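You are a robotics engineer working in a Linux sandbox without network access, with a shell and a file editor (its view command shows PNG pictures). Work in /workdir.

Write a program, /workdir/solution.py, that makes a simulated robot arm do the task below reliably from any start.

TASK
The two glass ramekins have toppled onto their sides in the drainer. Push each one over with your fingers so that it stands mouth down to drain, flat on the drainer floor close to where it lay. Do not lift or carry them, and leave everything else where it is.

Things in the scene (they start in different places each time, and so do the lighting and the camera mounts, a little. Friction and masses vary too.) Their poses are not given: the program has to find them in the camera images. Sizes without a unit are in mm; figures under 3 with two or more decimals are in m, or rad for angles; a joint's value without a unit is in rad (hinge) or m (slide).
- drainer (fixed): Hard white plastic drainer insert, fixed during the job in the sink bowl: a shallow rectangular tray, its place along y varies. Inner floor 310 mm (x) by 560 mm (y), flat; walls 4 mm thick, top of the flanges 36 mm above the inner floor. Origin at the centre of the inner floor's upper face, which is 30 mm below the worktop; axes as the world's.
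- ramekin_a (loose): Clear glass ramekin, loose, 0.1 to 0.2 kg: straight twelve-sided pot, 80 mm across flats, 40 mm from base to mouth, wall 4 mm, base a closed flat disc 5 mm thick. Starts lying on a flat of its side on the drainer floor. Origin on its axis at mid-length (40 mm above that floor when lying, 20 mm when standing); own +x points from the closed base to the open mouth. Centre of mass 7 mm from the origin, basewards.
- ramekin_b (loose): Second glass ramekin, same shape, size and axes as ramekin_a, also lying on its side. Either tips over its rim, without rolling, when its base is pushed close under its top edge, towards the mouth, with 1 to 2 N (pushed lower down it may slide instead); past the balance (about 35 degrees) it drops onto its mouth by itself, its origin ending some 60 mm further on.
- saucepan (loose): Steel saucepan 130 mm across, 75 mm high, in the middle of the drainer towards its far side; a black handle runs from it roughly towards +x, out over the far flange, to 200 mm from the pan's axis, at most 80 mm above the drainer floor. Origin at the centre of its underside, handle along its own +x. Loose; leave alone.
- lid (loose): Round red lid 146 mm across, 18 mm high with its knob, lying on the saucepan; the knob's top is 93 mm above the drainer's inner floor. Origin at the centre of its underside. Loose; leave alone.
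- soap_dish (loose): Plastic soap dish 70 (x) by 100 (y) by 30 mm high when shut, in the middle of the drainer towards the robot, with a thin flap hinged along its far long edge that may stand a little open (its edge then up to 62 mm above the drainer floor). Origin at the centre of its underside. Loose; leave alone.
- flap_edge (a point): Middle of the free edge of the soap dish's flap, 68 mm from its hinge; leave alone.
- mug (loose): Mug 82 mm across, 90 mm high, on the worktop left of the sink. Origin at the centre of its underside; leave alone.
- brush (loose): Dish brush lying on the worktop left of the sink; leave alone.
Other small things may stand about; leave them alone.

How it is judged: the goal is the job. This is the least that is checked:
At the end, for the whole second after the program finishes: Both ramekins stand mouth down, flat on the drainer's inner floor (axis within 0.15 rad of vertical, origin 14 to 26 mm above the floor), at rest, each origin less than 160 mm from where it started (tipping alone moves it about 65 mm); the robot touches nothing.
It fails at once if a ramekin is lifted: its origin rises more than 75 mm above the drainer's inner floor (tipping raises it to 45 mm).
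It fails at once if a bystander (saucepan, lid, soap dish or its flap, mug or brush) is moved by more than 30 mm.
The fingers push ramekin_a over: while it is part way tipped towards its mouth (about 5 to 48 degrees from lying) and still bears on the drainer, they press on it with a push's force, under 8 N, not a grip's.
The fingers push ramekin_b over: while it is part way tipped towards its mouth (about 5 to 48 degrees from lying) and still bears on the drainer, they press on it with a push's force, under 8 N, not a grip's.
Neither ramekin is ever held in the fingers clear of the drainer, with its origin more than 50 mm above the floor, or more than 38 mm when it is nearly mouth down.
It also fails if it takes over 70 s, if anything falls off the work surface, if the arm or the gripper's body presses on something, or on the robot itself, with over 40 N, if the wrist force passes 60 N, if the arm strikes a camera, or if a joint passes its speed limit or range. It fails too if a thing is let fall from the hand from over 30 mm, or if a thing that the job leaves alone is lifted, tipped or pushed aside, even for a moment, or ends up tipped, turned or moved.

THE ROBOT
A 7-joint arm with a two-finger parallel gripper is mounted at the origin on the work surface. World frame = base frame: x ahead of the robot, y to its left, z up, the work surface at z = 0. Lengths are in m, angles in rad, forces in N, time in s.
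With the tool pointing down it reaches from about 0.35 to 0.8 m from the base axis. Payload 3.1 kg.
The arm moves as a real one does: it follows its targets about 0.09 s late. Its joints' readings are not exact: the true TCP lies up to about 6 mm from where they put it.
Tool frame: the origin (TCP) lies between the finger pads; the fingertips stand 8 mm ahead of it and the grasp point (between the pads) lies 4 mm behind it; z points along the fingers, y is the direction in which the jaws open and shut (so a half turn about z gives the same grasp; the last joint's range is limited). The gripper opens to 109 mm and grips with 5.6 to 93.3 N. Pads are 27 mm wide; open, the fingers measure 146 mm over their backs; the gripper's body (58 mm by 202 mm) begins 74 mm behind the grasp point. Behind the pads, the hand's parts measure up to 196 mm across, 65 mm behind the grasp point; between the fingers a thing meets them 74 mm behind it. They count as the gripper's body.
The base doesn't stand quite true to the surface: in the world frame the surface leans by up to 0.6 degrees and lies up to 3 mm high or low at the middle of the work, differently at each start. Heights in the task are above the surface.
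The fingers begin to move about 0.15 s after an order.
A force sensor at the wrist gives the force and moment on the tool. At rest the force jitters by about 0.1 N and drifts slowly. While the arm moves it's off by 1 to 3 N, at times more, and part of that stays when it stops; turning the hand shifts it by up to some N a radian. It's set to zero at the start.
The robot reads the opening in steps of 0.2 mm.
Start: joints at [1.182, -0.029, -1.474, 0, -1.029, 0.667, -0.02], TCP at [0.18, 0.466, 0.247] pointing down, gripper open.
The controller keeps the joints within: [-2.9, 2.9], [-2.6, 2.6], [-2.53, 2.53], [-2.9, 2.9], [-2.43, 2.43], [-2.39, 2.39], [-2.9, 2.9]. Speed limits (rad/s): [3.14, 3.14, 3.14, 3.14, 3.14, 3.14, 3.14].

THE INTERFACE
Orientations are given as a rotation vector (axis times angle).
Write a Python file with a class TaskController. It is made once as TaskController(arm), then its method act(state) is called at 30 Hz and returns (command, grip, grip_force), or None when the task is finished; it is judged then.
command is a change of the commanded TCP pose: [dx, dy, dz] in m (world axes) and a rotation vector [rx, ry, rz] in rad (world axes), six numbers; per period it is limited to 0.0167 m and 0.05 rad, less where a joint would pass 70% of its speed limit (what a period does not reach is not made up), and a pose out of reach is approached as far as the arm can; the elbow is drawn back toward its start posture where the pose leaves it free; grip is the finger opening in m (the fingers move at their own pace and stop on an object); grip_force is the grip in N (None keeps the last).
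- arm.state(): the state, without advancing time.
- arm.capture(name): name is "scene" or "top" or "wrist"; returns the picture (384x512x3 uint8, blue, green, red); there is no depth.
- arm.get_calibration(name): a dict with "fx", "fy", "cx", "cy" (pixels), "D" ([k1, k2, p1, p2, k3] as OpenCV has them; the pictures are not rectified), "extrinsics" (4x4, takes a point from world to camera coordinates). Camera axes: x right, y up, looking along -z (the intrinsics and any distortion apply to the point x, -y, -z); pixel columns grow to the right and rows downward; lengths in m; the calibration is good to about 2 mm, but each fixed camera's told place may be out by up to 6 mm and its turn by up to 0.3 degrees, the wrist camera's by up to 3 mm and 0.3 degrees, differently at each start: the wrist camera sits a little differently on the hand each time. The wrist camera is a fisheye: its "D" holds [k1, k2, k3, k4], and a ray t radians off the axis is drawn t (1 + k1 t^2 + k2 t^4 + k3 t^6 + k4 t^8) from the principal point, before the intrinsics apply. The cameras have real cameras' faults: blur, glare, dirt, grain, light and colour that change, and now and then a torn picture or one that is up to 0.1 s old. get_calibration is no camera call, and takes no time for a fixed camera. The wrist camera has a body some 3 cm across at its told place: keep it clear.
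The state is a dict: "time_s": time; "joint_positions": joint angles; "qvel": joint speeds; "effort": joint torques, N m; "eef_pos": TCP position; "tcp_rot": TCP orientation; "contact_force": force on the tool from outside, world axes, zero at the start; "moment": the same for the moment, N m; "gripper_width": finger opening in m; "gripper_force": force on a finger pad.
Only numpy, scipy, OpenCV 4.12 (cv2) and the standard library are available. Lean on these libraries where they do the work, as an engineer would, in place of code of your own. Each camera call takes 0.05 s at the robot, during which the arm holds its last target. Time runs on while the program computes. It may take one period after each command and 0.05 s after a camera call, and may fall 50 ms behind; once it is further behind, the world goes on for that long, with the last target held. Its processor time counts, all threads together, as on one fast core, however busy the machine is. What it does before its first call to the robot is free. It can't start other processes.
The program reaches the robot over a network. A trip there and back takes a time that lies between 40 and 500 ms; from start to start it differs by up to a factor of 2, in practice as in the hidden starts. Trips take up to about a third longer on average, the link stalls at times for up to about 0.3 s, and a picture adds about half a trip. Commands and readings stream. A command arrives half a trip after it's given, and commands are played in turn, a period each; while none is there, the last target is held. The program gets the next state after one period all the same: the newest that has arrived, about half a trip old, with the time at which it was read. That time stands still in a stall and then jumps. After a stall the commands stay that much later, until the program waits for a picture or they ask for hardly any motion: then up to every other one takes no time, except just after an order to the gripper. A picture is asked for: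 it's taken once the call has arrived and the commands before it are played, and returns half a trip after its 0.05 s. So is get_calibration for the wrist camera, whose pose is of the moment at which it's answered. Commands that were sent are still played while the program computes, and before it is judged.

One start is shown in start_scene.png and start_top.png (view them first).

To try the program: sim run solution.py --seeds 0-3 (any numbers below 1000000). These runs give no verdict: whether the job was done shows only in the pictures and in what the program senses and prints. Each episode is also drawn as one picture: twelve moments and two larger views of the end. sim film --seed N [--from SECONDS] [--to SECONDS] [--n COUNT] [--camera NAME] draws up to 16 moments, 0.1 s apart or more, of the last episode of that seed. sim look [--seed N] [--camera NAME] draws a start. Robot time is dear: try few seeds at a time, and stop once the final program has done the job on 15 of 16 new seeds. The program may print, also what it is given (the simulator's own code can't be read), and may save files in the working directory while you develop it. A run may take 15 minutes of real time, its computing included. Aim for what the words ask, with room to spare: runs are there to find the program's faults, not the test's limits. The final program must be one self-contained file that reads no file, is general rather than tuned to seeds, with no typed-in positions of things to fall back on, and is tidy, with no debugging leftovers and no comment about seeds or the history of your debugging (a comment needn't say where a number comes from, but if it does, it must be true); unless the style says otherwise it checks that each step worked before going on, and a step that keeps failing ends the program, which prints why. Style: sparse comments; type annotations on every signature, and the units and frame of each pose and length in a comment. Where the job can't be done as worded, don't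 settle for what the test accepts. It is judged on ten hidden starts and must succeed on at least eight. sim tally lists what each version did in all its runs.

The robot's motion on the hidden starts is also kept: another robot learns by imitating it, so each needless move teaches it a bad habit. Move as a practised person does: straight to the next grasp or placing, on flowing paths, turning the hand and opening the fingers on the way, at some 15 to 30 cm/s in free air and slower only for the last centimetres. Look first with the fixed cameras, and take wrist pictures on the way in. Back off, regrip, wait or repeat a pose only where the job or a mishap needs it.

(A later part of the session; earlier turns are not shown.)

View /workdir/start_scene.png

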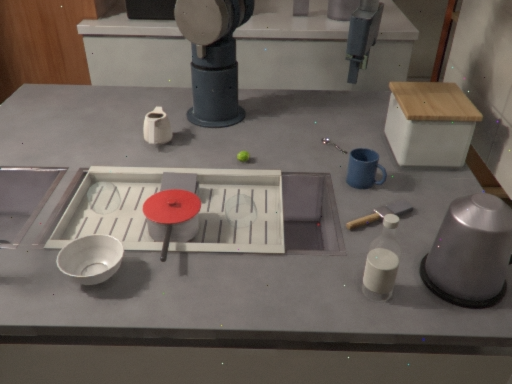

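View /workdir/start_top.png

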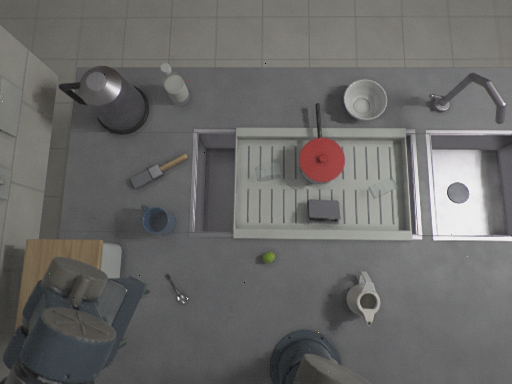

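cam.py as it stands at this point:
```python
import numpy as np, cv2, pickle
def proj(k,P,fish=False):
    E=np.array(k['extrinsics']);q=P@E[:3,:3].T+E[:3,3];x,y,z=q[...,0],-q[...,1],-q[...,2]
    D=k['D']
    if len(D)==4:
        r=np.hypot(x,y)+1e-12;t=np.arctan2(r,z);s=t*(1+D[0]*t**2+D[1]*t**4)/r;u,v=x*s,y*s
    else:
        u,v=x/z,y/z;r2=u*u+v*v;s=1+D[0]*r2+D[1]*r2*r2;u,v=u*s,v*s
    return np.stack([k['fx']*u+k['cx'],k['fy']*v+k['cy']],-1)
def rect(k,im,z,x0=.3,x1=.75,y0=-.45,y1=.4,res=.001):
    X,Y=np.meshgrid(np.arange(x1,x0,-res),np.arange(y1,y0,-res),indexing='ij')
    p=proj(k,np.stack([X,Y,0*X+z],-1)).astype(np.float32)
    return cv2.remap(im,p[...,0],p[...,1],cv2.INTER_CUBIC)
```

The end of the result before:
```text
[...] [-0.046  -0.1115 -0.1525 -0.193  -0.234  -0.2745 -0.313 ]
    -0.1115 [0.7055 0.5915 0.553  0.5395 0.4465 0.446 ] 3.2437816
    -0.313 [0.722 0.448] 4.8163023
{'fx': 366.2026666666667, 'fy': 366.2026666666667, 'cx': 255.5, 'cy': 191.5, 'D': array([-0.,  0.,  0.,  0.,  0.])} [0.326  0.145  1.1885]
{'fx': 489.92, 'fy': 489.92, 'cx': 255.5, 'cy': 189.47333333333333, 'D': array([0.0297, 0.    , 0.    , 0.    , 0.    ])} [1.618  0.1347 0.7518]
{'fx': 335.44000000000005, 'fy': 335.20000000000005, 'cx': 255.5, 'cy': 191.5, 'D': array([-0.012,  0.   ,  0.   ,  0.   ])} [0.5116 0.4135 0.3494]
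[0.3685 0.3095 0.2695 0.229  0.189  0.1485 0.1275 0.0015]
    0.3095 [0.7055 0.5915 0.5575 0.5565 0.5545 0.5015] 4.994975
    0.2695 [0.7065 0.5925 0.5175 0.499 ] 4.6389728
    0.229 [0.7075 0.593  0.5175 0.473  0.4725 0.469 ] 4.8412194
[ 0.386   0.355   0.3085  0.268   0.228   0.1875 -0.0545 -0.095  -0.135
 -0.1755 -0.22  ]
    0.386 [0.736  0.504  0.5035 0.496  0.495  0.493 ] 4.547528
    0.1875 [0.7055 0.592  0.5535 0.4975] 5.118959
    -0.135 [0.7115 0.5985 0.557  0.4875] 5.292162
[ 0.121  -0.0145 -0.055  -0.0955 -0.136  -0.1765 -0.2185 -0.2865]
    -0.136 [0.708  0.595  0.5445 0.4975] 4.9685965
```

```bash
cd /workdir; cat > selfcal.py <<'E'
# offline only: estimate the calibration of `sim look` stills from the slot grid
from cam import *
import glob
from scipy.spatial.transform import Rotation as R
d=pickle.load(open(sorted(glob.glob('data/c_*'))[0],'rb'))
res=.002
def tmpl(sig):
    X,Y=np.meshgrid(np.arange(.16,-.16,-res),np.arange(.27,-.27,-res),indexing='ij')
    t=(np.abs(np.abs(X)-.076)<.057)*(np.abs(Y)<.25)*np.exp(-((Y+.02)%.04-.02)**2/2/sig**2)
    m=~((np.hypot(X-.06,Y)<.09)|((np.abs(Y)<.06)))
    return cv2.GaussianBlur((t*m).astype(np.float32),(0,0),.8),m,X,Y
out={}
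for s in range(48):
    o={}
    for c in ('top','scene'):
        im=cv2.imread(f'looks/{c}_{s}.png');k=dict(d[c][0]);best=None
        K=np.array([[k['fx'],0,k['cx']],[0,k['fy'],k['cy']],[0,0,1]]);F=np.diag([1,-1,-1,1.])
        def ridge(k):
            g=np.log(rect(k,im,-.03,.3,.85,-.5,.55,res).mean(2).astype(np.float32)+5)
            b=cv2.morphologyEx(cv2.GaussianBlur(g,(0,0),1),cv2.MORPH_BLACKHAT,np.ones((1,11)));return b.clip(0,.25)
        b=ridge(k);t,m,X,Y=tmpl(.004)
        for a in (-2,-1,0,1,2):
          for sc in (.96,.98,1,1.02,1.04):
            A=cv2.getRotationMatrix2D((135,80),a,sc);r=cv2.matchTemplate(b,cv2.warpAffine(t,A,t.shape[::-1]),cv2.TM_CCOEFF_NORMED)
            _,v,_,l=cv2.minMaxLoc(r)
            if best is None or v>best[0]:A[:,2]+=l;best=(v,A)
        H=np.vstack([best[1],[0,0,1]]).astype(np.float32)
        v,H=cv2.findTransformECC(t,b,H,cv2.MOTION_HOMOGRAPHY,(3,100,1e-6),None,3)
        g=np.array([[u,w] for u in (20,80,190,250) for w in (20,80,140)],np.float32)
        q=cv2.perspectiveTransform(g[None],H)[0];px=proj(k,np.c_[.85-q[:,1]*res,.55-q[:,0]*res,-.03+0*q[:,0]])
        if c=='top':
            cq=cv2.perspectiveTransform(np.float32([[[135,80]]]),H)[0,0];yc=.55-cq[0]*res
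        P=np.c_[.574+.16-g[:,1]*res,yc+.27-g[:,0]*res,-.03+0*g[:,0]].astype(float)
        E=F@k['extrinsics']
        _,rv,tv=cv2.solvePnP(P,px,K,np.array(k['D']),cv2.Rodrigues(E[:3,:3])[0],E[:3,3].copy().reshape(3,1),True)
        E=np.eye(4);E[:3,:3]=cv2.Rodrigues(rv)[0];E[:3,3]=tv.ravel();k['extrinsics']=F@E
        o[c]=(k,[im]);print(s,c,round(v,2),np.linalg.inv(E)[:3,3].round(3),round(yc,3),np.abs(proj(k,P)-px).max().round(2),end=' | ')
    print();out[s]=o
pickle.dump(out,open('data/looks.pkl','wb'))
E
python3 selfcal.py
```

```text
0 top 0.82 [0.337 0.139 1.165] -0.031 0.04 | 0 scene 0.75 [1.673 0.138 0.745] -0.031 0.97 | 
1 top 0.83 [0.308 0.135 1.188] 0.059 0.15 | 1 scene 0.73 [1.672 0.12  0.699] 0.059 0.98 | 
2 top 0.84 [0.308 0.164 1.187] -0.024 0.13 | 2 scene 0.73 [1.699 0.141 0.73 ] -0.024 1.07 | 
3 top 0.84 [0.34  0.112 1.192] -0.066 0.18 | 3 scene 0.72 [1.702 0.085 0.73 ] -0.066 1.28 | 
4 top 0.85 [0.319 0.114 1.195] -0.016 0.1 | 4 scene 0.76 [1.691 0.133 0.729] -0.016 1.09 | 
5 top 0.87 [0.333 0.163 1.182] 0.042 0.19 | 5 scene 0.8 [1.671 0.127 0.73 ] 0.042 1.02 | 
6 top 0.84 [0.358 0.127 1.18 ] -0.021 0.08 | 6 scene 0.77 [1.676 0.124 0.735] -0.021 1.12 | 
7 top 0.85 [0.318 0.106 1.173] 0.029 0.12 | 7 scene 0.79 [1.664 0.102 0.702] 0.029 1.01 | 
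8 top 0.78 [0.357 0.159 1.185] 0.074 0.04 | 8 scene 0.69 [1.701 0.152 0.7  ] 0.074 0.93 | 
9 top 0.79 [0.298 0.132 1.191] -0.031 0.29 | 9 scene 0.77 [1.688 0.139 0.711] -0.031 1.13 | 
10 top 0.84 [0.341 0.143 1.199] -0.035 0.22 | 10 scene 0.77 [1.678 0.14  0.726] -0.035 1.08 | 
11 top 0.78 [0.313 0.12  1.194] -0.02 0.11 | 11 scene 0.76 [1.667 0.134 0.733] -0.02 0.93 | 
12 top 0.9 [0.337 0.149 1.183] 0.064 0.11 | 12 scene 0.8 [1.676 0.146 0.743] 0.064 0.96 | 
13 top 0.87 [0.356 0.143 1.191] 0.04 0.15 | 13 scene 0.78 [1.698 0.136 0.73 ] 0.04 0.97 | 
14 top 0.87 [0.343 0.136 1.184] -0.018 0.15 | 14 scene 0.76 [1.691 0.127 0.728] -0.018 0.98 | 
15 top 0.89 [0.318 0.125 1.191] 0.022 0.08 | 15 scene 0.83 [1.668 0.102 0.718] 0.022 1.0 | 
16 top 0.87 [0.344 0.108 1.19 ] -0.031 0.05 | 16 scene 0.76 [1.698 0.104 0.721] -0.031 1.06 | 
17 top 0.85 [0.353 0.116 1.183] -0.072 0.24 | 17 scene 0.78 [1.69  0.089 0.724] -0.072 1.15 | 
18 top 0.88 [0.339 0.111 1.194] 0.009 0.11 | 18 scene 0.77 [1.682 0.124 0.712] 0.009 0.95 | 
19 top 0.87 [0.349 0.143 1.19 ] 0.065 0.12 | 19 scene 0.79 [1.702 0.139 0.714] 0.065 0.9 | 
20 top 0.87 [0.333 0.167 1.189] 0.004 0.18 | 20 scene 0.75 [1.683 0.135 0.746] 0.004 0.95 | 
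21 top 0.85 [0.357 0.168 1.176] 0.027 0.19 | 21 scene 0.8 [1.672 0.136 0.741] 0.027 0.96 | 
22 top 0.86 [0.332 0.12  1.161] -0.066 0.02 | 22 scene 0.78 [1.695 0.116 0.74 ] -0.066 1.05 | 
23 top 0.86 [0.326 0.142 1.2  ] 0.012 0.26 | 23 scene 0.77 [1.683 0.134 0.717] 0.012 0.98 | 
24 top 0.85 [0.337 0.136 1.182] -0.039 0.17 | 24 scene 0.73 [1.695 0.095 0.704] -0.039 1.26 | 
25 top 0.87 [0.329 0.127 1.201] -0.071 0.11 | 25 scene 0.74 [1.685 0.139 0.74 ] -0.071 1.05 | 
26 top 0.86 [0.356 0.149 1.199] -0.049 0.13 | 26 scene 0.76 [1.685 0.101 0.72 ] -0.049 1.19 | 
27 top 0.79 [0.316 0.139 1.191] -0.046 0.06 | 27 scene 0.64 [1.701 0.122 0.724] -0.046 1.26 | 
28 top 0.8 [0.343 0.108 1.194] 0.033 0.09 | 28 scene 0.72 [1.666 0.138 0.704] 0.033 0.98 | 
29 top 0.85 [0.341 0.094 1.172] -0.027 0.13 | 29 scene 0.79 [1.71  0.09  0.719] -0.027 1.26 | 
30 top 0.87 [0.334 0.13  1.17 ] -0.015 0.06 | 30 scene 0.78 [1.671 0.116 0.72 ] -0.015 1.01 | 
31 top 0.85 [0.32  0.164 1.194] -0.048 0.15 | 31 scene 0.74 [1.688 0.128 0.726] -0.048 1.23 | 
32 top 0.84 [0.339 0.13  1.174] 0.007 0.18 | 32 scene 0.76 [1.705 0.13  0.721] 0.007 1.04 | 
33 top 0.86 [0.342 0.12  1.163] -0.013 0.07 | 33 scene 0.78 [1.688 0.134 0.739] -0.013 0.95 | 
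34 top 0.87 [0.336 0.157 1.197] 0.045 0.02 | 34 scene 0.77 [1.659 0.153 0.745] 0.045 0.83 | 
35 top 0.86 [0.34  0.115 1.166] -0.02 0.16 | 35 scene 0.72 [1.694 0.119 0.72 ] -0.02 1.1 | 
36 top 0.83 [0.326 0.192 1.169] -0.041 0.31 | 36 scene 0.75 [1.689 0.112 0.712] -0.041 1.26 | 
37 top 0.85 [0.324 0.141 1.169] -0.004 0.08 | 37 scene 0.76 [1.693 0.122 0.725] -0.004 1.06 | 
38 top 0.88 [0.327 0.129 1.187] -0.058 0.03 | 38 scene 0.78 [1.667 0.092 0.711] -0.058 1.06 | 
39 top 0.85 [0.334 0.156 1.197] 0.009 0.1 | 39 scene 0.78 [1.69  0.128 0.727] 0.009 1.03 | 
40 top 0.87 [0.334 0.127 1.187] 0.004 0.09 | 40 scene 0.78 [1.693 0.125 0.717] 0.004 0.98 | 
41 top 0.87 [0.315 0.133 1.165] 0.031 0.11 | 41 scene 0.79 [1.66  0.126 0.727] 0.031 1.0 | 
42 top 0.89 [0.319 0.164 1.175] -0.0 0.13 | 42 scene 0.76 [1.67  0.123 0.719] -0.0 1.07 | 
43 top 0.85 [0.343 0.118 1.164] -0.074 0.18 | 43 scene 0.77 [1.701 0.096 0.713] -0.074 1.34 | 
44 top 0.84 [0.345 0.135 1.188] -0.04 0.09 | 44 scene 0.77 [1.71  0.124 0.71 ] -0.04 1.06 | 
45 top 0.84 [0.329 0.124 1.167] -0.018 0.04 | 45 scene 0.73 [1.685 0.114 0.722] -0.018 1.02 | 
46 top 0.77 [0.335 0.139 1.19 ] -0.067 0.13 | 46 scene 0.69 [1.68  0.121 0.718] -0.067 1.39 | 
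47 top 0.84 [0.341 0.122 1.169] 0.022 0.07 | 47 scene 0.77 [1.663 0.146 0.732] 0.022 0.96 |
```

```bash
cd /workdir; python3 - <<'E'
s=open('selfcal.py').read()
s=s.replace("        H=np.vstack([best[1],[0,0,1]]).astype(np.float32)\n","        H=np.vstack([best[1],[0,0,1]]).astype(np.float32)\n        off=45 if c=='scene' else 0\n        Tt=np.float32([[1,0,0],[0,1,off],[0,0,1]]);H=H@Tt;t=t[off:]\n")
s=s.replace("        g=np.array([[u,w]","        H=H@np.linalg.inv(Tt)\n        g=np.array([[u,w]").replace("for w in (20,80,140)","for w in (60,90,140)")
open('selfcal.py','w').write(s)
E
python3 selfcal.py | head -12
```

```text
0 top 0.82 [0.337 0.139 1.164] -0.031 0.03 | 0 scene 0.81 [1.622 0.161 0.788] -0.031 0.12 | 
1 top 0.83 [0.306 0.135 1.188] 0.059 0.1 | 1 scene 0.76 [1.625 0.13  0.751] 0.059 0.14 | 
2 top 0.84 [0.308 0.165 1.187] -0.024 0.11 | 2 scene 0.79 [1.646 0.163 0.779] -0.024 0.2 | 
3 top 0.84 [0.343 0.116 1.192] -0.066 0.16 | 3 scene 0.79 [1.642 0.114 0.781] -0.066 0.27 | 
4 top 0.85 [0.321 0.115 1.195] -0.016 0.09 | 4 scene 0.83 [1.648 0.15  0.768] -0.016 0.3 | 
5 top 0.87 [0.335 0.167 1.181] 0.042 0.17 | 5 scene 0.83 [1.627 0.137 0.776] 0.042 0.28 | 
6 top 0.84 [0.36  0.129 1.18 ] -0.021 0.07 | 6 scene 0.85 [1.63  0.145 0.774] -0.021 0.29 | 
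7 top 0.85 [0.319 0.109 1.173] 0.029 0.11 | 7 scene 0.83 [1.618 0.111 0.75 ] 0.029 0.17 | 
8 top 0.78 [0.357 0.159 1.185] 0.074 0.03 | 8 scene 0.74 [1.655 0.161 0.752] 0.074 0.23 | 
9 top 0.79 [0.299 0.136 1.19 ] -0.031 0.23 | 9 scene 0.83 [1.635 0.161 0.761] -0.031 0.2 | 
10 top 0.84 [0.343 0.146 1.198] -0.035 0.17 | 10 scene 0.84 [1.629 0.162 0.769] -0.035 0.21 | 
11 top 0.78 [0.313 0.121 1.194] -0.02 0.08 | 11 scene 0.82 [1.621 0.152 0.777] -0.02 0.12 |
```

```bash
cd /workdir; cat > per.py <<'E'
from __future__ import annotations
from dataclasses import dataclass
import cv2, numpy as np
from scipy import optimize
Array=np.ndarray
STEP=0.002
RADIUS=0.040; LENGTH=0.040
def blur(a,s): return cv2.GaussianBlur(a,(0,0),s/STEP)
def grid(centre,half):
    ax=[c+STEP*np.arange(-n,n+1,dtype=np.float32) for c,n in zip(centre,np.round(np.array(half)/STEP).astype(int))]
    return np.meshgrid(*[a.astype(np.float32) for a in ax],indexing='ij')
def slot_distance(x,y):
    dy=np.abs(y-np.clip(np.round(y/.04),-6,6)*.04)
    dx=np.maximum(np.abs(np.abs(x)-.076)-.055,0)
    return np.hypot(dx,dy)
@dataclass
class View:
    name:str; image:Array; K:Array; D:Array; rot:Array; eye:Array
    def warp(s,x,y,z):
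        corner=np.array([x[0,0],y[0,0],z])-s.eye
        rays=s.rot@np.column_stack([[0,STEP,0],[STEP,0,0],corner])
        m=cv2.fisheye if len(s.D)==4 else cv2
        u,v=m.initUndistortRectifyMap(s.K,s.D,np.linalg.inv(rays),np.eye(3),x.shape[::-1],cv2.CV_32FC1)
        return cv2.remap(s.image,u,v,cv2.INTER_LINEAR)
def make_view(name,k,ims):
    im=np.mean(ims,0).astype(np.float32)
    med=cv2.medianBlur(im,3)
    if name=='wrist': im=cv2.GaussianBlur(med,(0,0),.9)
    E=np.diag([1,-1,-1,1.])@k['extrinsics']
    K=np.array([[k['fx'],0,k['cx']],[0,k['fy'],k['cy']],[0,0,1.]])
    return View(name,np.log(im+4),K,np.array(k['D'],float),E[:3,:3],np.linalg.inv(E)[:3,3])
def ridges(v,x,y,z):
    g=blur(v.warp(x,y,z).mean(2),.0015)
    return np.minimum(cv2.morphologyEx(g,cv2.MORPH_BLACKHAT,np.ones((1,9))),.2)
def find_drainer(v,guess,reach):
    x,y=grid((0,0),(.15,.26));t=np.exp(-(slot_distance(x,y)/.004)**2)*(np.abs(y)>.06)
    if v.name=='scene': t[x>.08]=0
    X,Y=grid(guess,np.add((.15,.26),reach))
    r=cv2.matchTemplate(ridges(v,X,Y,-.03),t.astype(np.float32),cv2.TM_CCOEFF_NORMED)
    i,j=np.unravel_index(r.argmax(),r.shape)
    return np.array([X[i,0]+.15,Y[0,j]+.26,-.03]),r.max()
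E
cat > t1.py <<'E'
from per import *
import pickle,sys
L=pickle.load(open('data/looks.pkl','rb'))
def chan(v,c,half):
    x,y=grid(c,half);a=v.warp(x,y,.04)
    k=v.eye[2]/(v.eye[2]-.04);fx=v.eye[0]+(x-v.eye[0])*k;fy=v.eye[1]+(y-v.eye[1])*k
    lum=a.mean(2);ch=(a[...,0]*.5+a[...,1]*.5)-a[...,2]
    w=(slot_distance(fx,fy)>.0065)
    bad=(np.abs(ch-np.median(ch))>.2)|(lum<np.median(lum)-.6)
    w=(w&~cv2.dilate(bad.astype(np.uint8),np.ones((5,5))).astype(bool)).astype(np.float32)
    hp=lambda f:w*(blur(f*w,.002)/(blur(w,.002)+1e-3*0+1e-9)-blur(f*w,.03)/(blur(w,.03)+1e-9))
    l,c=hp(lum),hp(ch)
    b=(l*c).sum()/(l*l).sum()
    return l,c,c-b*l
rows=[]
for s in range(int(sys.argv[1]),int(sys.argv[1])+8):
    r=[]
    for n in ('top','scene'):
        v=make_view(n,*L[s][n]);o,q=find_drainer(v,(.57,0),(.05,.15));v.eye=v.eye-o
        for sd in (1,-1):
            l,c,c2=chan(v,(0,sd*.19),(.11,.08))
            r+=[128+l*700,128+c*2500,128+c2*2500]
    rows.append(np.hstack(r))
cv2.imwrite('z.png',cv2.resize(np.vstack(rows).clip(0,255).astype(np.uint8),None,fx=1.8,fy=1.8))
E
python3 t1.py 0
```

View /workdir/z.png

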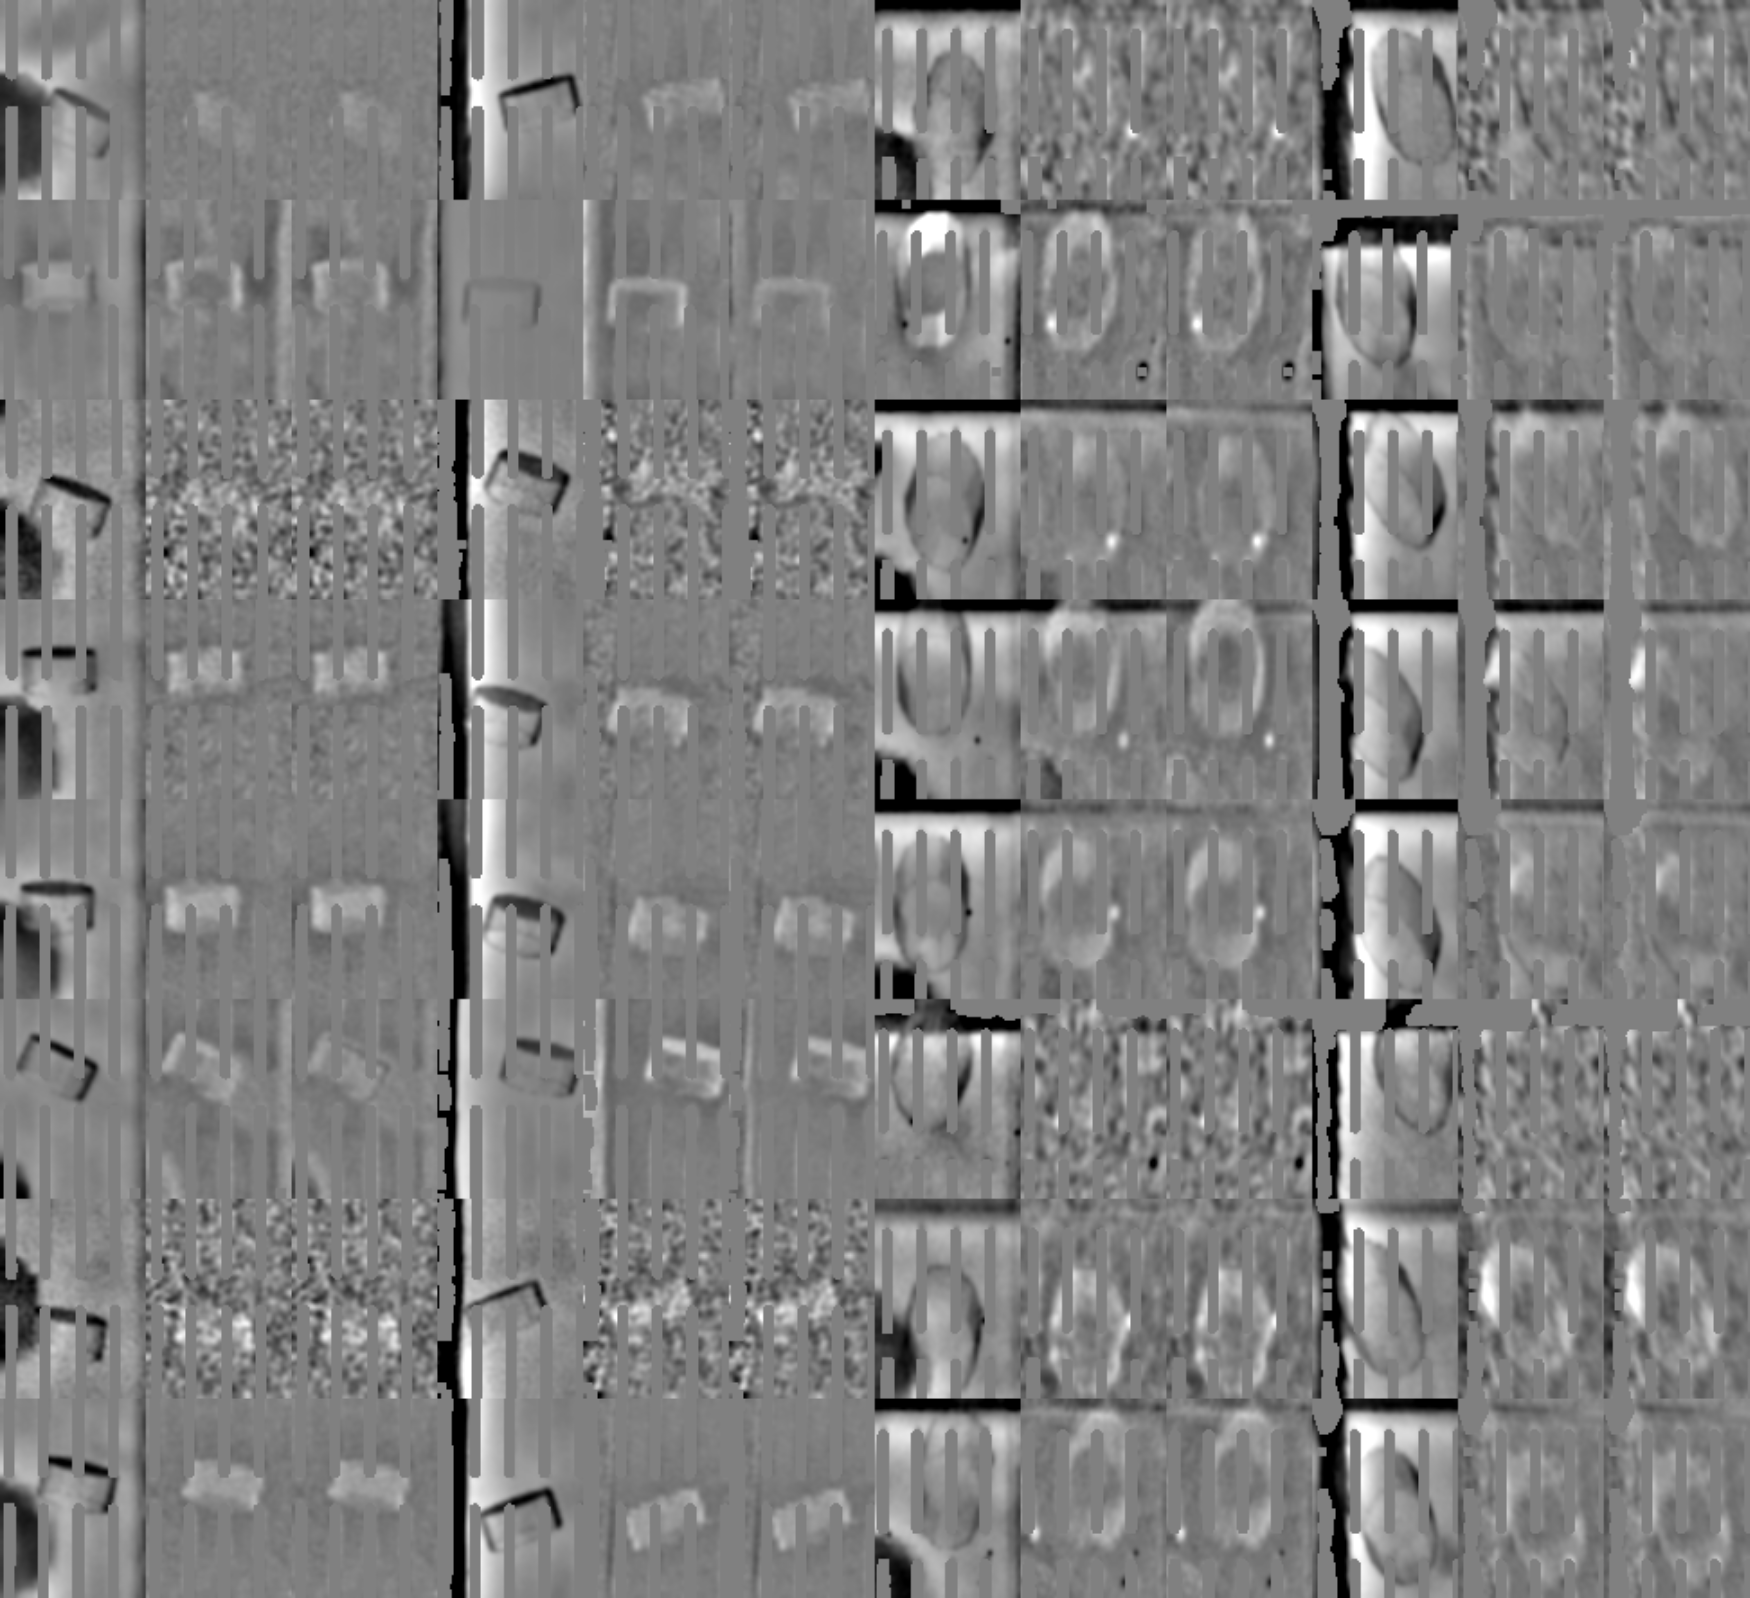

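```bash
cd /workdir; cat >> per.py <<'E'

from scipy.spatial.transform import Rotation
from scipy import sparse
def glass_surface():
    """points, normals, areas in own frame"""
    P,N,A=[],[],[]
    half=np.array([LENGTH/2,RADIUS*np.tan(np.pi/12),.002])
    for k in range(12):
        turn=Rotation.from_rotvec([k*np.pi/6,0,0])
        for ax in (0,2):
            for sg in (-1,1):
                n=np.maximum(np.round(2*half/STEP).astype(int),1);n[ax]=1
                t=[((np.arange(m)+.5)/m*2-1)*h for m,h in zip(n,half)];t[ax]=[sg*half[ax]]
                p=np.stack(np.meshgrid(*t),-1).reshape(-1,3)+[0,0,RADIUS-.002]
                P.append(turn.apply(p));N.append(np.tile(turn.apply(sg*np.eye(3)[ax]),(len(p),1)));A.append(np.full(len(p),4*half.prod()/half[ax]/len(p)))
    y,z=grid((0,0),(RADIUS,RADIUS));m=np.hypot(y,z)<RADIUS-.0005
    for sg,x in ((-1,-LENGTH/2),(1,-LENGTH/2+.005)):
        P.append(np.c_[np.full(m.sum(),x),y[m],z[m]]);N.append(np.tile([sg,0,0],(m.sum(),1)));A.append(np.full(m.sum(),STEP**2))
    return [np.concatenate(a).astype(np.float32) for a in (P,N,A)]
SURF=glass_surface()
def render(eye,centre,rot,x,y):
    P,N,A=SURF;rot=rot.astype(np.float32)
    own=((eye-centre)@rot).astype(np.float32)
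    facing=N@own-(N*P).sum(1)
    keep=facing>0
    p=P[keep]@rot.T+np.float32(centre-eye);n=N[keep]@rot.T
    k=np.float32(centre[2]-eye[2])/p[:,2]
    w=A[keep]*facing[keep]*k**2/-p[:,2]/STEP**2
    i=(p[:,0]*k+np.float32(eye[0]-x[0,0]))/STEP;j=(p[:,1]*k+np.float32(eye[1]-y[0,0]))/STEP
    H,W=x.shape
    i=i.clip(0,H-1.01);j=j.clip(0,W-1.01)
    i0=i.astype(int);j0=j.astype(int);fi=i-i0;fj=j-j0;b=i0*W+j0
    S=sparse.csc_array((np.c_[(1-fi)*(1-fj),(1-fi)*fj,fi*(1-fj),fi*fj].ravel(),np.c_[b,b+1,b+W,b+W+1].ravel(),np.arange(0,4*len(b)+1,4)),shape=(H*W,len(b)))
    return (S@(w[:,None]*np.c_[np.ones(len(w)),1-n[:,2],n[:,:2]])).reshape(H,W,4).astype(np.float32)
BANDS=((.002,.009),(.003,.018))
FLOOR=(.004,.0015)
MU=[np.array([0,-.05,0,0.]),np.array([.01,0,0,0.])]
SD=[np.array([.02,.025,.02,.02]),np.array([.006,.004,.002,.002])]
def band(a,b,w=None):
    if w is None: return blur(a,b[0])-blur(a,b[1])
    return blur(a*w,b[0])/(blur(w,b[0])+1e-6)-blur(a*w,b[1])/(blur(w,b[1])+1e-6)
def evidence(v,x,y,h):
    a=v.warp(x,y,h);k=v.eye[2]/(v.eye[2]-h);fx=v.eye[0]+(x-v.eye[0])*k;fy=v.eye[1]+(y-v.eye[1])*k
    lum=a.mean(2);ch=(a[...,0]+a[...,1])/2-a[...,2]
    floor=(np.abs(fx)<.15)&(np.abs(fy)<.275)
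    w=(slot_distance(fx,fy)>(.0065 if v.name!='wrist' else .0055))&floor
    bad=(np.abs(ch-np.median(ch[w]))>.2)|(lum<np.median(lum[w])-.7)
    w=(w&~cv2.dilate((bad&w).astype(np.uint8),np.ones((5,5))).astype(bool)).astype(np.float32)
    out=[]
    for f,b,fl in zip((lum,ch),BANDS,FLOOR):
        d=band(f,b,w)
        loc=blur(d*d*w,.006)/(blur(w,.006)+1e-6)
        var=loc+np.median(loc[w>0])+fl**2
        out.append((d,(w/var/(4*np.pi*(b[0]/STEP)**2)).astype(np.float32)))
    return out
def lying(yaw): return Rotation.from_euler('z',yaw).as_matrix()
def standing(yaw=0): return Rotation.from_euler('yz',[np.pi/2,yaw]).as_matrix()
def match(views,centre,reach,rots,dbg=None):
    centre=np.array(centre,float);h=centre[2]
    sx,sy=grid(centre[:2],reach);score=np.zeros((len(rots),)+sx.shape)
    for v in views:
        half=np.round((.05+RADIUS*np.abs(v.eye-centre)[:2]/(v.eye[2]-h)+.006)/STEP)*STEP
        x,y=grid(centre[:2],half);X,Y=grid(centre[:2],half+np.round(np.array(reach)/STEP)*STEP)
        ev=evidence(v,X,Y,h)
        for r,rot in enumerate(rots):
            F0=render(v.eye,centre,rot,x,y)
            for c,((d,w),b,mu,sd) in enumerate(zip(ev,BANDS,MU,SD)):
                F=band(F0,b)
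                B=np.stack([cv2.matchTemplate(d*w,np.ascontiguousarray(F[...,k]),cv2.TM_CCORR) for k in range(4)],-1)
                T=F@mu.astype(np.float32);E=(F*F)@(sd**2+mu**2).astype(np.float32)
                wm=cv2.matchTemplate(w,E,cv2.TM_CCORR)/E.sum()
                f=F.reshape(-1,4)*sd;lam,U=np.linalg.eigh(f.T@f)
                m=(mu/sd)@U;bb=(B*sd)@U;g=wm[...,None]*lam
                s=(.5*((bb+m)**2/(1+g)-m*m-np.log1p(g))).sum(-1)
                score[r]+=s
                if dbg is not None: dbg.append((v.name,c,r,s,(((bb+m)/(1+g))@U.T)*sd))
    return score,sx,sy
def best(score,sx,sy):
    r,i,j=np.unravel_index(score.argmax(),score.shape);return r,np.array([sx[i,j],sy[i,j]]),score.max(),(i,j)
E
cat > t2.py <<'E'
from per import *
import pickle,sys,time
cv2.setNumThreads(1)
np.set_printoptions(precision=3,suppress=True,linewidth=200)
L=pickle.load(open('data/looks.pkl','rb'))
tiles=[];res={};betas={}
for s in range(48):
    V=[]
    for n in ('top','scene'):
        v=make_view(n,*L[s][n]);o,q=find_drainer(v,(.57,0),(.05,.15));v.eye=v.eye-o;V.append(v)
    for sd in (1,-1):
        t=time.time()
        yaws=np.arange(24)*np.pi/12
        sc,sx,sy=match(V,(0,sd*.18,.04),(.09,.06),[lying(a) for a in yaws]);r,p,v,_=best(sc,sx,sy)
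        far=sc[:,np.hypot(sx-p[0],sy-p[1])>.03].max();t1=time.time()-t
        yy=np.r_[yaws[r]+np.arange(-3,4)*.07,yaws[r]+np.pi+np.arange(-3,4)*.07];dbg=[]
        sc,sx,sy=match(V,(*p,.04),(.012,.012),[lying(a) for a in yy],dbg);r,p,v,ij=best(sc,sx,sy)
        opp=(sc[7:] if r<7 else sc[:7]).max()
        yaw=(yy[r]+np.pi)%(2*np.pi)-np.pi;res[s,sd]=(p,yaw)
        for a in dbg:
            if a[2]==r: betas.setdefault(a[:2],[]).append(a[4][ij])
        print(s,sd,p,round(np.degrees(yaw)),'score %.0f opp %.0f far %.0f'%(v,opp,far),np.array([a[3][ij] for a in dbg if a[2]==r]).round(),'%.2f %.2f'%(t1,time.time()-t-t1))
        x,y=grid(p,(.07,.07));row=[]
        for w in V[:1]:
            a=w.warp(x,y,.04).mean(2);a=(128+(a-np.median(a))*600).clip(0,255).astype(np.uint8);a=cv2.cvtColor(cv2.resize(a,None,fx=2,fy=2),8)
            R_=lying(yaw);q=np.array([[.02,.04,0],[-.02,.04,0],[-.02,-.04,0],[.02,-.04,0]])@R_.T
            for c in q: cv2.circle(a,(int(71+c[1]*1000),int(71+c[0]*1000)),2,(0,0,255),-1)
            cv2.putText(a,f'{s}',(0,10),0,.4,(0,255,0));row.append(a)
        tiles.append(np.hstack(row))
cv2.imwrite('z.png',np.vstack([np.hstack(tiles[i:i+12]) for i in range(0,96,12)]))
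for k,b in betas.items(): print(k,np.mean(b,0),np.std(b,0))
pickle.dump(res,open('data/truth.pkl','wb'))
E
OMP_NUM_THREADS=1 OPENBLAS_NUM_THREADS=1 python3 t2.py
```

View /workdir/z.png

```text
0 1 [0.026 0.196] -26 score 18 opp 8 far -7 [9. 5. 3. 1.] 0.47 0.24
0 -1 [ 0.004 -0.158] 11 score 35 opp 14 far -3 [16. 11.  9. -2.] 0.57 0.25
1 1 [-0.016  0.174] 0 score 47 opp 32 far 1 [23.  2. 11. 12.] 0.47 0.24
1 -1 [ 0.002 -0.2  ] -4 score 23 opp 5 far -8 [8. 5. 9. 1.] 0.48 0.27
2 1 [0.006 0.188] -19 score 34 opp 16 far -2 [17.  2. 11.  5.] 0.49 0.24
2 -1 [-0.02  -0.172] -23 score 27 opp 10 far -0 [18.  2.  7.  0.] 0.56 0.25
3 1 [-0.032  0.174] 0 score 43 opp 24 far -0 [16. 12. 10.  5.] 0.45 0.22
3 -1 [ 0.02  -0.192] -19 score 34 opp 11 far -1 [17. 10.  7.  0.] 0.59 0.25
4 1 [0.008 0.172] 0 score 56 opp 34 far 0 [19. 13. 11. 12.] 0.46 0.23
4 -1 [ 0.03  -0.176] -15 score 34 opp 12 far 1 [19. 12.  4. -1.] 0.51 0.25
5 1 [-0.036  0.172] -26 score 22 opp 3 far -1 [12.  8.  3. -2.] 0.51 0.25
5 -1 [-0.036 -0.156] -15 score 27 opp 5 far -1 [12.  6. 11. -2.] 0.51 0.24
6 1 [0.04  0.186] -11 score 23 opp 12 far -1 [ 8.  3.  0. 12.] 0.47 0.24
6 -1 [ 0.014 -0.194] 19 score 32 opp 22 far -1 [11.  5.  4. 12.] 0.58 0.27
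7 1 [-0.016  0.194] -11 score 47 opp 31 far -5 [13. 18.  3. 13.] 0.50 0.23
7 -1 [ 0.024 -0.18 ] 19 score 48 opp 30 far -1 [16. 16.  7.  8.] 0.50 0.25
8 1 [0.03  0.172] -8 score 33 opp 27 far -1 [ 6. 13.  3. 11.] 0.51 0.24
8 -1 [-0.032 -0.18 ] -11 score 20 opp 5 far -0 [15.  8. -0. -3.] 0.51 0.27
9 1 [0.016 0.198] 22 score 23 opp 7 far -6 [11. -2. 11.  2.] 0.49 0.23
9 -1 [-0.04 -0.18] -22 score 6 opp -8 far -3 [10. -3.  1. -2.] 0.58 0.25
10 1 [0.    0.162] -7 score 34 opp 21 far -7 [16. 10.  1.  7.] 0.45 0.23
10 -1 [-0.006 -0.156] 15 score 32 opp 22 far -4 [8. 7. 9. 8.] 0.55 0.25
11 1 [-0.03   0.198] -19 score 18 opp 1 far -9 [ 6.  5.  7. -0.] 0.44 0.22
11 -1 [ 0.036 -0.172] 4 score 8 opp 3 far -4 [ 2. -3.  6.  3.] 0.51 0.25
12 1 [-0.012  0.164] 4 score 56 opp 32 far -4 [13. 17. 12. 14.] 0.47 0.22
12 -1 [ 0.03  -0.162] -19 score 58 opp 36 far -1 [11. 17. 12. 18.] 0.49 0.26
13 1 [-0.034  0.198] 15 score 30 opp 14 far -5 [12.  1.  8. 10.] 0.50 0.24
13 -1 [ 0.032 -0.156] -26 score 41 opp 23 far -0 [21.  2. 12.  6.] 0.55 0.28
14 1 [0.01 0.18] 11 score 55 opp 24 far -1 [25. 15. 15.  1.] 0.51 0.24
14 -1 [-0.004 -0.176] -22 score 40 opp 16 far -2 [21. 11.  9. -1.] 0.59 0.27
15 1 [0.006 0.16 ] -7 score 45 opp 21 far -5 [19. 10.  9.  7.] 0.47 0.22
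15 -1 [-0.004 -0.156] 19 score 47 opp 22 far -6 [13. 13. 15.  6.] 0.49 0.25
16 1 [0.01  0.156] 11 score 35 opp 8 far -5 [23.  2.  9.  2.] 0.50 0.25
16 -1 [-0.036 -0.166] 19 score 15 opp 3 far -4 [ 7.  2.  7. -1.] 0.55 0.27
17 1 [-0.022  0.172] 8 score 45 opp 28 far -2 [10. 16.  9. 10.] 0.48 0.24
17 -1 [ 0.018 -0.198] 8 score 31 opp 10 far -1 [11. 15.  6. -0.] 0.61 0.28
18 1 [0.038 0.18 ] 4 score 29 opp 14 far -4 [11.  7.  8.  3.] 0.47 0.24
18 -1 [-0.002 -0.196] 15 score 34 opp 18 far -2 [15.  8.  7.  4.] 0.51 0.27
19 1 [-0.014  0.188] 4 score 50 opp 26 far -5 [17. 19.  5.  9.] 0.52 0.25
19 -1 [-0.014 -0.158] 0 score 54 opp 31 far -2 [12. 18. 15.  8.] 0.50 0.27
20 1 [-0.008  0.158] 26 score 40 opp 21 far -3 [14. 14.  8.  5.] 0.50 0.25
20 -1 [ 0.014 -0.182] -11 score 33 opp 7 far -1 [18.  8.  5.  2.] 0.59 0.25
21 1 [0.012 0.198] -19 score 33 opp 16 far -6 [15. 12.  4.  1.] 0.49 0.24
21 -1 [ 0.036 -0.17 ] 11 score 31 opp 17 far -2 [17.  7.  6.  2.] 0.59 0.26
22 1 [-0.004  0.2  ] 19 score 47 opp 23 far -5 [22. 16.  5.  4.] 0.47 0.21
22 -1 [-0.036 -0.176] -23 score 36 opp 12 far -2 [20. 15.  2. -0.] 0.55 0.27
23 1 [0.012 0.194] -7 score 47 opp 29 far -2 [19.  8.  5. 14.] 0.50 0.24
23 -1 [ 0.016 -0.18 ] -15 score 43 opp 23 far -3 [22.  3. 11.  7.] 0.54 0.26
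24 1 [0.006 0.18 ] -4 score 27 opp 13 far -1 [13.  2. 10.  2.] 0.49 0.24
24 -1 [ 0.018 -0.166] -23 score 36 opp 11 far -4 [27.  3.  9. -3.] 0.58 0.25
25 1 [-0.04   0.164] 22 score 15 opp -4 far -7 [10.  0.  6. -2.] 0.45 0.21
25 -1 [-0.03 -0.19] 15 score 7 opp -2 far -1 [ 8.  0.  1. -2.] 0.53 0.24
26 1 [0.024 0.18 ] -19 score 25 opp 11 far -5 [18. -0.  9. -1.] 0.45 0.23
26 -1 [ 0.004 -0.19 ] -11 score 25 opp 4 far -1 [17.  3.  8. -2.] 0.56 0.25
27 1 [0.036 0.194] -19 score 13 opp 0 far -2 [13.  6. -3. -2.] 0.47 0.23
27 -1 [-0.016 -0.158] -15 score 20 opp -2 far -1 [20.  2. -1. -2.] 0.56 0.25
28 1 [-0.036  0.172] 15 score 15 opp 4 far -6 [10.  1.  2.  1.] 0.48 0.24
28 -1 [ 0.002 -0.164] 26 score 23 opp 9 far -3 [ 9.  0. 14.  0.] 0.53 0.25
29 1 [-0.03   0.154] 8 score 12 opp -2 far -9 [11. -1.  4. -2.] 0.46 0.24
29 -1 [ 0.08  -0.252] 90 score 6 opp 0 far -2 [ 2. -4.  3.  5.] 0.51 0.25
30 1 [0.022 0.194] -19 score 21 opp 1 far -2 [18. -3.  9. -2.] 0.49 0.25
30 -1 [-0.008 -0.174] 8 score 23 opp 5 far -3 [19. -2.  7. -1.] 0.57 0.27
31 1 [0.012 0.158] 26 score 34 opp 18 far -2 [10.  3.  8. 13.] 0.47 0.24
31 -1 [ 0.038 -0.186] -19 score 25 opp 5 far -2 [15.  1.  6.  3.] 0.60 0.26
32 1 [0.014 0.198] 11 score 44 opp 27 far -4 [19.  8. 10.  8.] 0.47 0.24
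32 -1 [ 0.026 -0.18 ] 4 score 27 opp 11 far -1 [18. -0.  7.  3.] 0.54 0.26
33 1 [0.006 0.17 ] -26 score 12 opp -1 far -4 [14. -4.  6. -4.] 0.46 0.25
33 -1 [-0.024 -0.178] 4 score 15 opp 3 far -1 [13. -4.  8. -3.] 0.52 0.27
34 1 [-0.002  0.192] 23 score 31 opp 12 far -7 [14. 11.  6.  0.] 0.48 0.24
34 -1 [ 0.002 -0.156] 11 score 37 opp 18 far -1 [17. 11. 12. -2.] 0.50 0.25
35 1 [-0.032  0.154] 23 score 43 opp 20 far -7 [14. 15.  9.  6.] 0.50 0.24
35 -1 [ 0.024 -0.16 ] -19 score 49 opp 19 far 0 [27. 13. 10. -0.] 0.54 0.26
36 1 [0.012 0.178] -4 score 50 opp 28 far -0 [19. 10. 14.  6.] 0.48 0.23
36 -1 [-0.02  -0.194] 23 score 18 opp 13 far -3 [1. 8. 8. 1.] 0.60 0.26
37 1 [-0.014  0.176] 11 score 33 opp 13 far -2 [10.  7.  6. 11.] 0.46 0.24
37 -1 [-0.024 -0.194] -22 score 23 opp 3 far -3 [16.  3.  1.  2.] 0.58 0.24
38 1 [0.034 0.158] 0 score 50 opp 31 far -5 [10. 15. 11. 14.] 0.46 0.21
38 -1 [-0.006 -0.178] -23 score 49 opp 21 far -2 [14. 19.  9.  8.] 0.53 0.23
39 1 [0.006 0.19 ] -15 score 30 opp 13 far -6 [21.  2.  7.  1.] 0.45 0.21
39 -1 [ 0.036 -0.172] 7 score 30 opp 13 far -4 [18.  5.  7. -0.] 0.50 0.23
40 1 [0.016 0.196] -7 score 40 opp 16 far -4 [22. 12.  5.  2.] 0.45 0.22
40 -1 [ 0.008 -0.168] -19 score 46 opp 17 far -1 [28.  8.  8.  1.] 0.50 0.25
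41 1 [0.028 0.17 ] 8 score 50 opp 29 far -3 [17.  9. 11. 13.] 0.49 0.25
41 -1 [-0.014 -0.172] 19 score 45 opp 29 far -3 [14. 12.  8. 11.] 0.50 0.24
42 1 [-0.032  0.198] 23 score 41 opp 34 far -5 [ 8. 14.  8. 12.] 0.48 0.22
42 -1 [-0.03  -0.182] 15 score 41 opp 30 far 1 [10. 17.  5.  9.] 0.57 0.24
43 1 [0.006 0.166] 19 score 47 opp 25 far -5 [18. 13.  9.  7.] 0.46 0.23
43 -1 [-0.006 -0.18 ] -11 score 23 opp 6 far -5 [17.  4.  1.  1.] 0.58 0.26
44 1 [-0.026  0.194] -4 score 25 opp 9 far -6 [10.  8.  8. -1.] 0.47 0.20
44 -1 [ 0.014 -0.174] -7 score 31 opp 11 far -1 [23.  5.  4. -1.] 0.54 0.25
45 1 [0.    0.192] 4 score 11 opp -3 far -5 [12.  1. -1. -1.] 0.47 0.23
45 -1 [-0.006 -0.17 ] 19 score 18 opp 7 far -2 [10.  1.  5.  2.] 0.53 0.25
46 1 [0.034 0.158] 4 score 13 opp 6 far -7 [ 4.  7.  4. -1.] 0.48 0.24
46 -1 [ 0.    -0.168] 15 score 33 opp 20 far -2 [15.  7. 10.  0.] 0.59 0.22
47 1 [0.036 0.168] 15 score 23 opp 13 far -3 [6. 7. 0. 9.] 0.41 0.19
47 -1 [ 0.    -0.192] 19 score 26 opp 14 far -2 [8. 7. 8. 4.] 0.41 0.20
('top', 0) [ 0.002 -0.064  0.009 -0.009] [0.012 0.015 0.01  0.009]
('top', 1) [ 0.006 -0.001  0.    -0.   ] [0.003 0.001 0.    0.   ]
('scene', 0) [ 0.007 -0.043  0.013 -0.009] [0.009 0.011 0.009 0.009]
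('scene', 1) [ 0.006 -0.003 -0.001 -0.001] [0.003 0.001 0.001 0.001]
```

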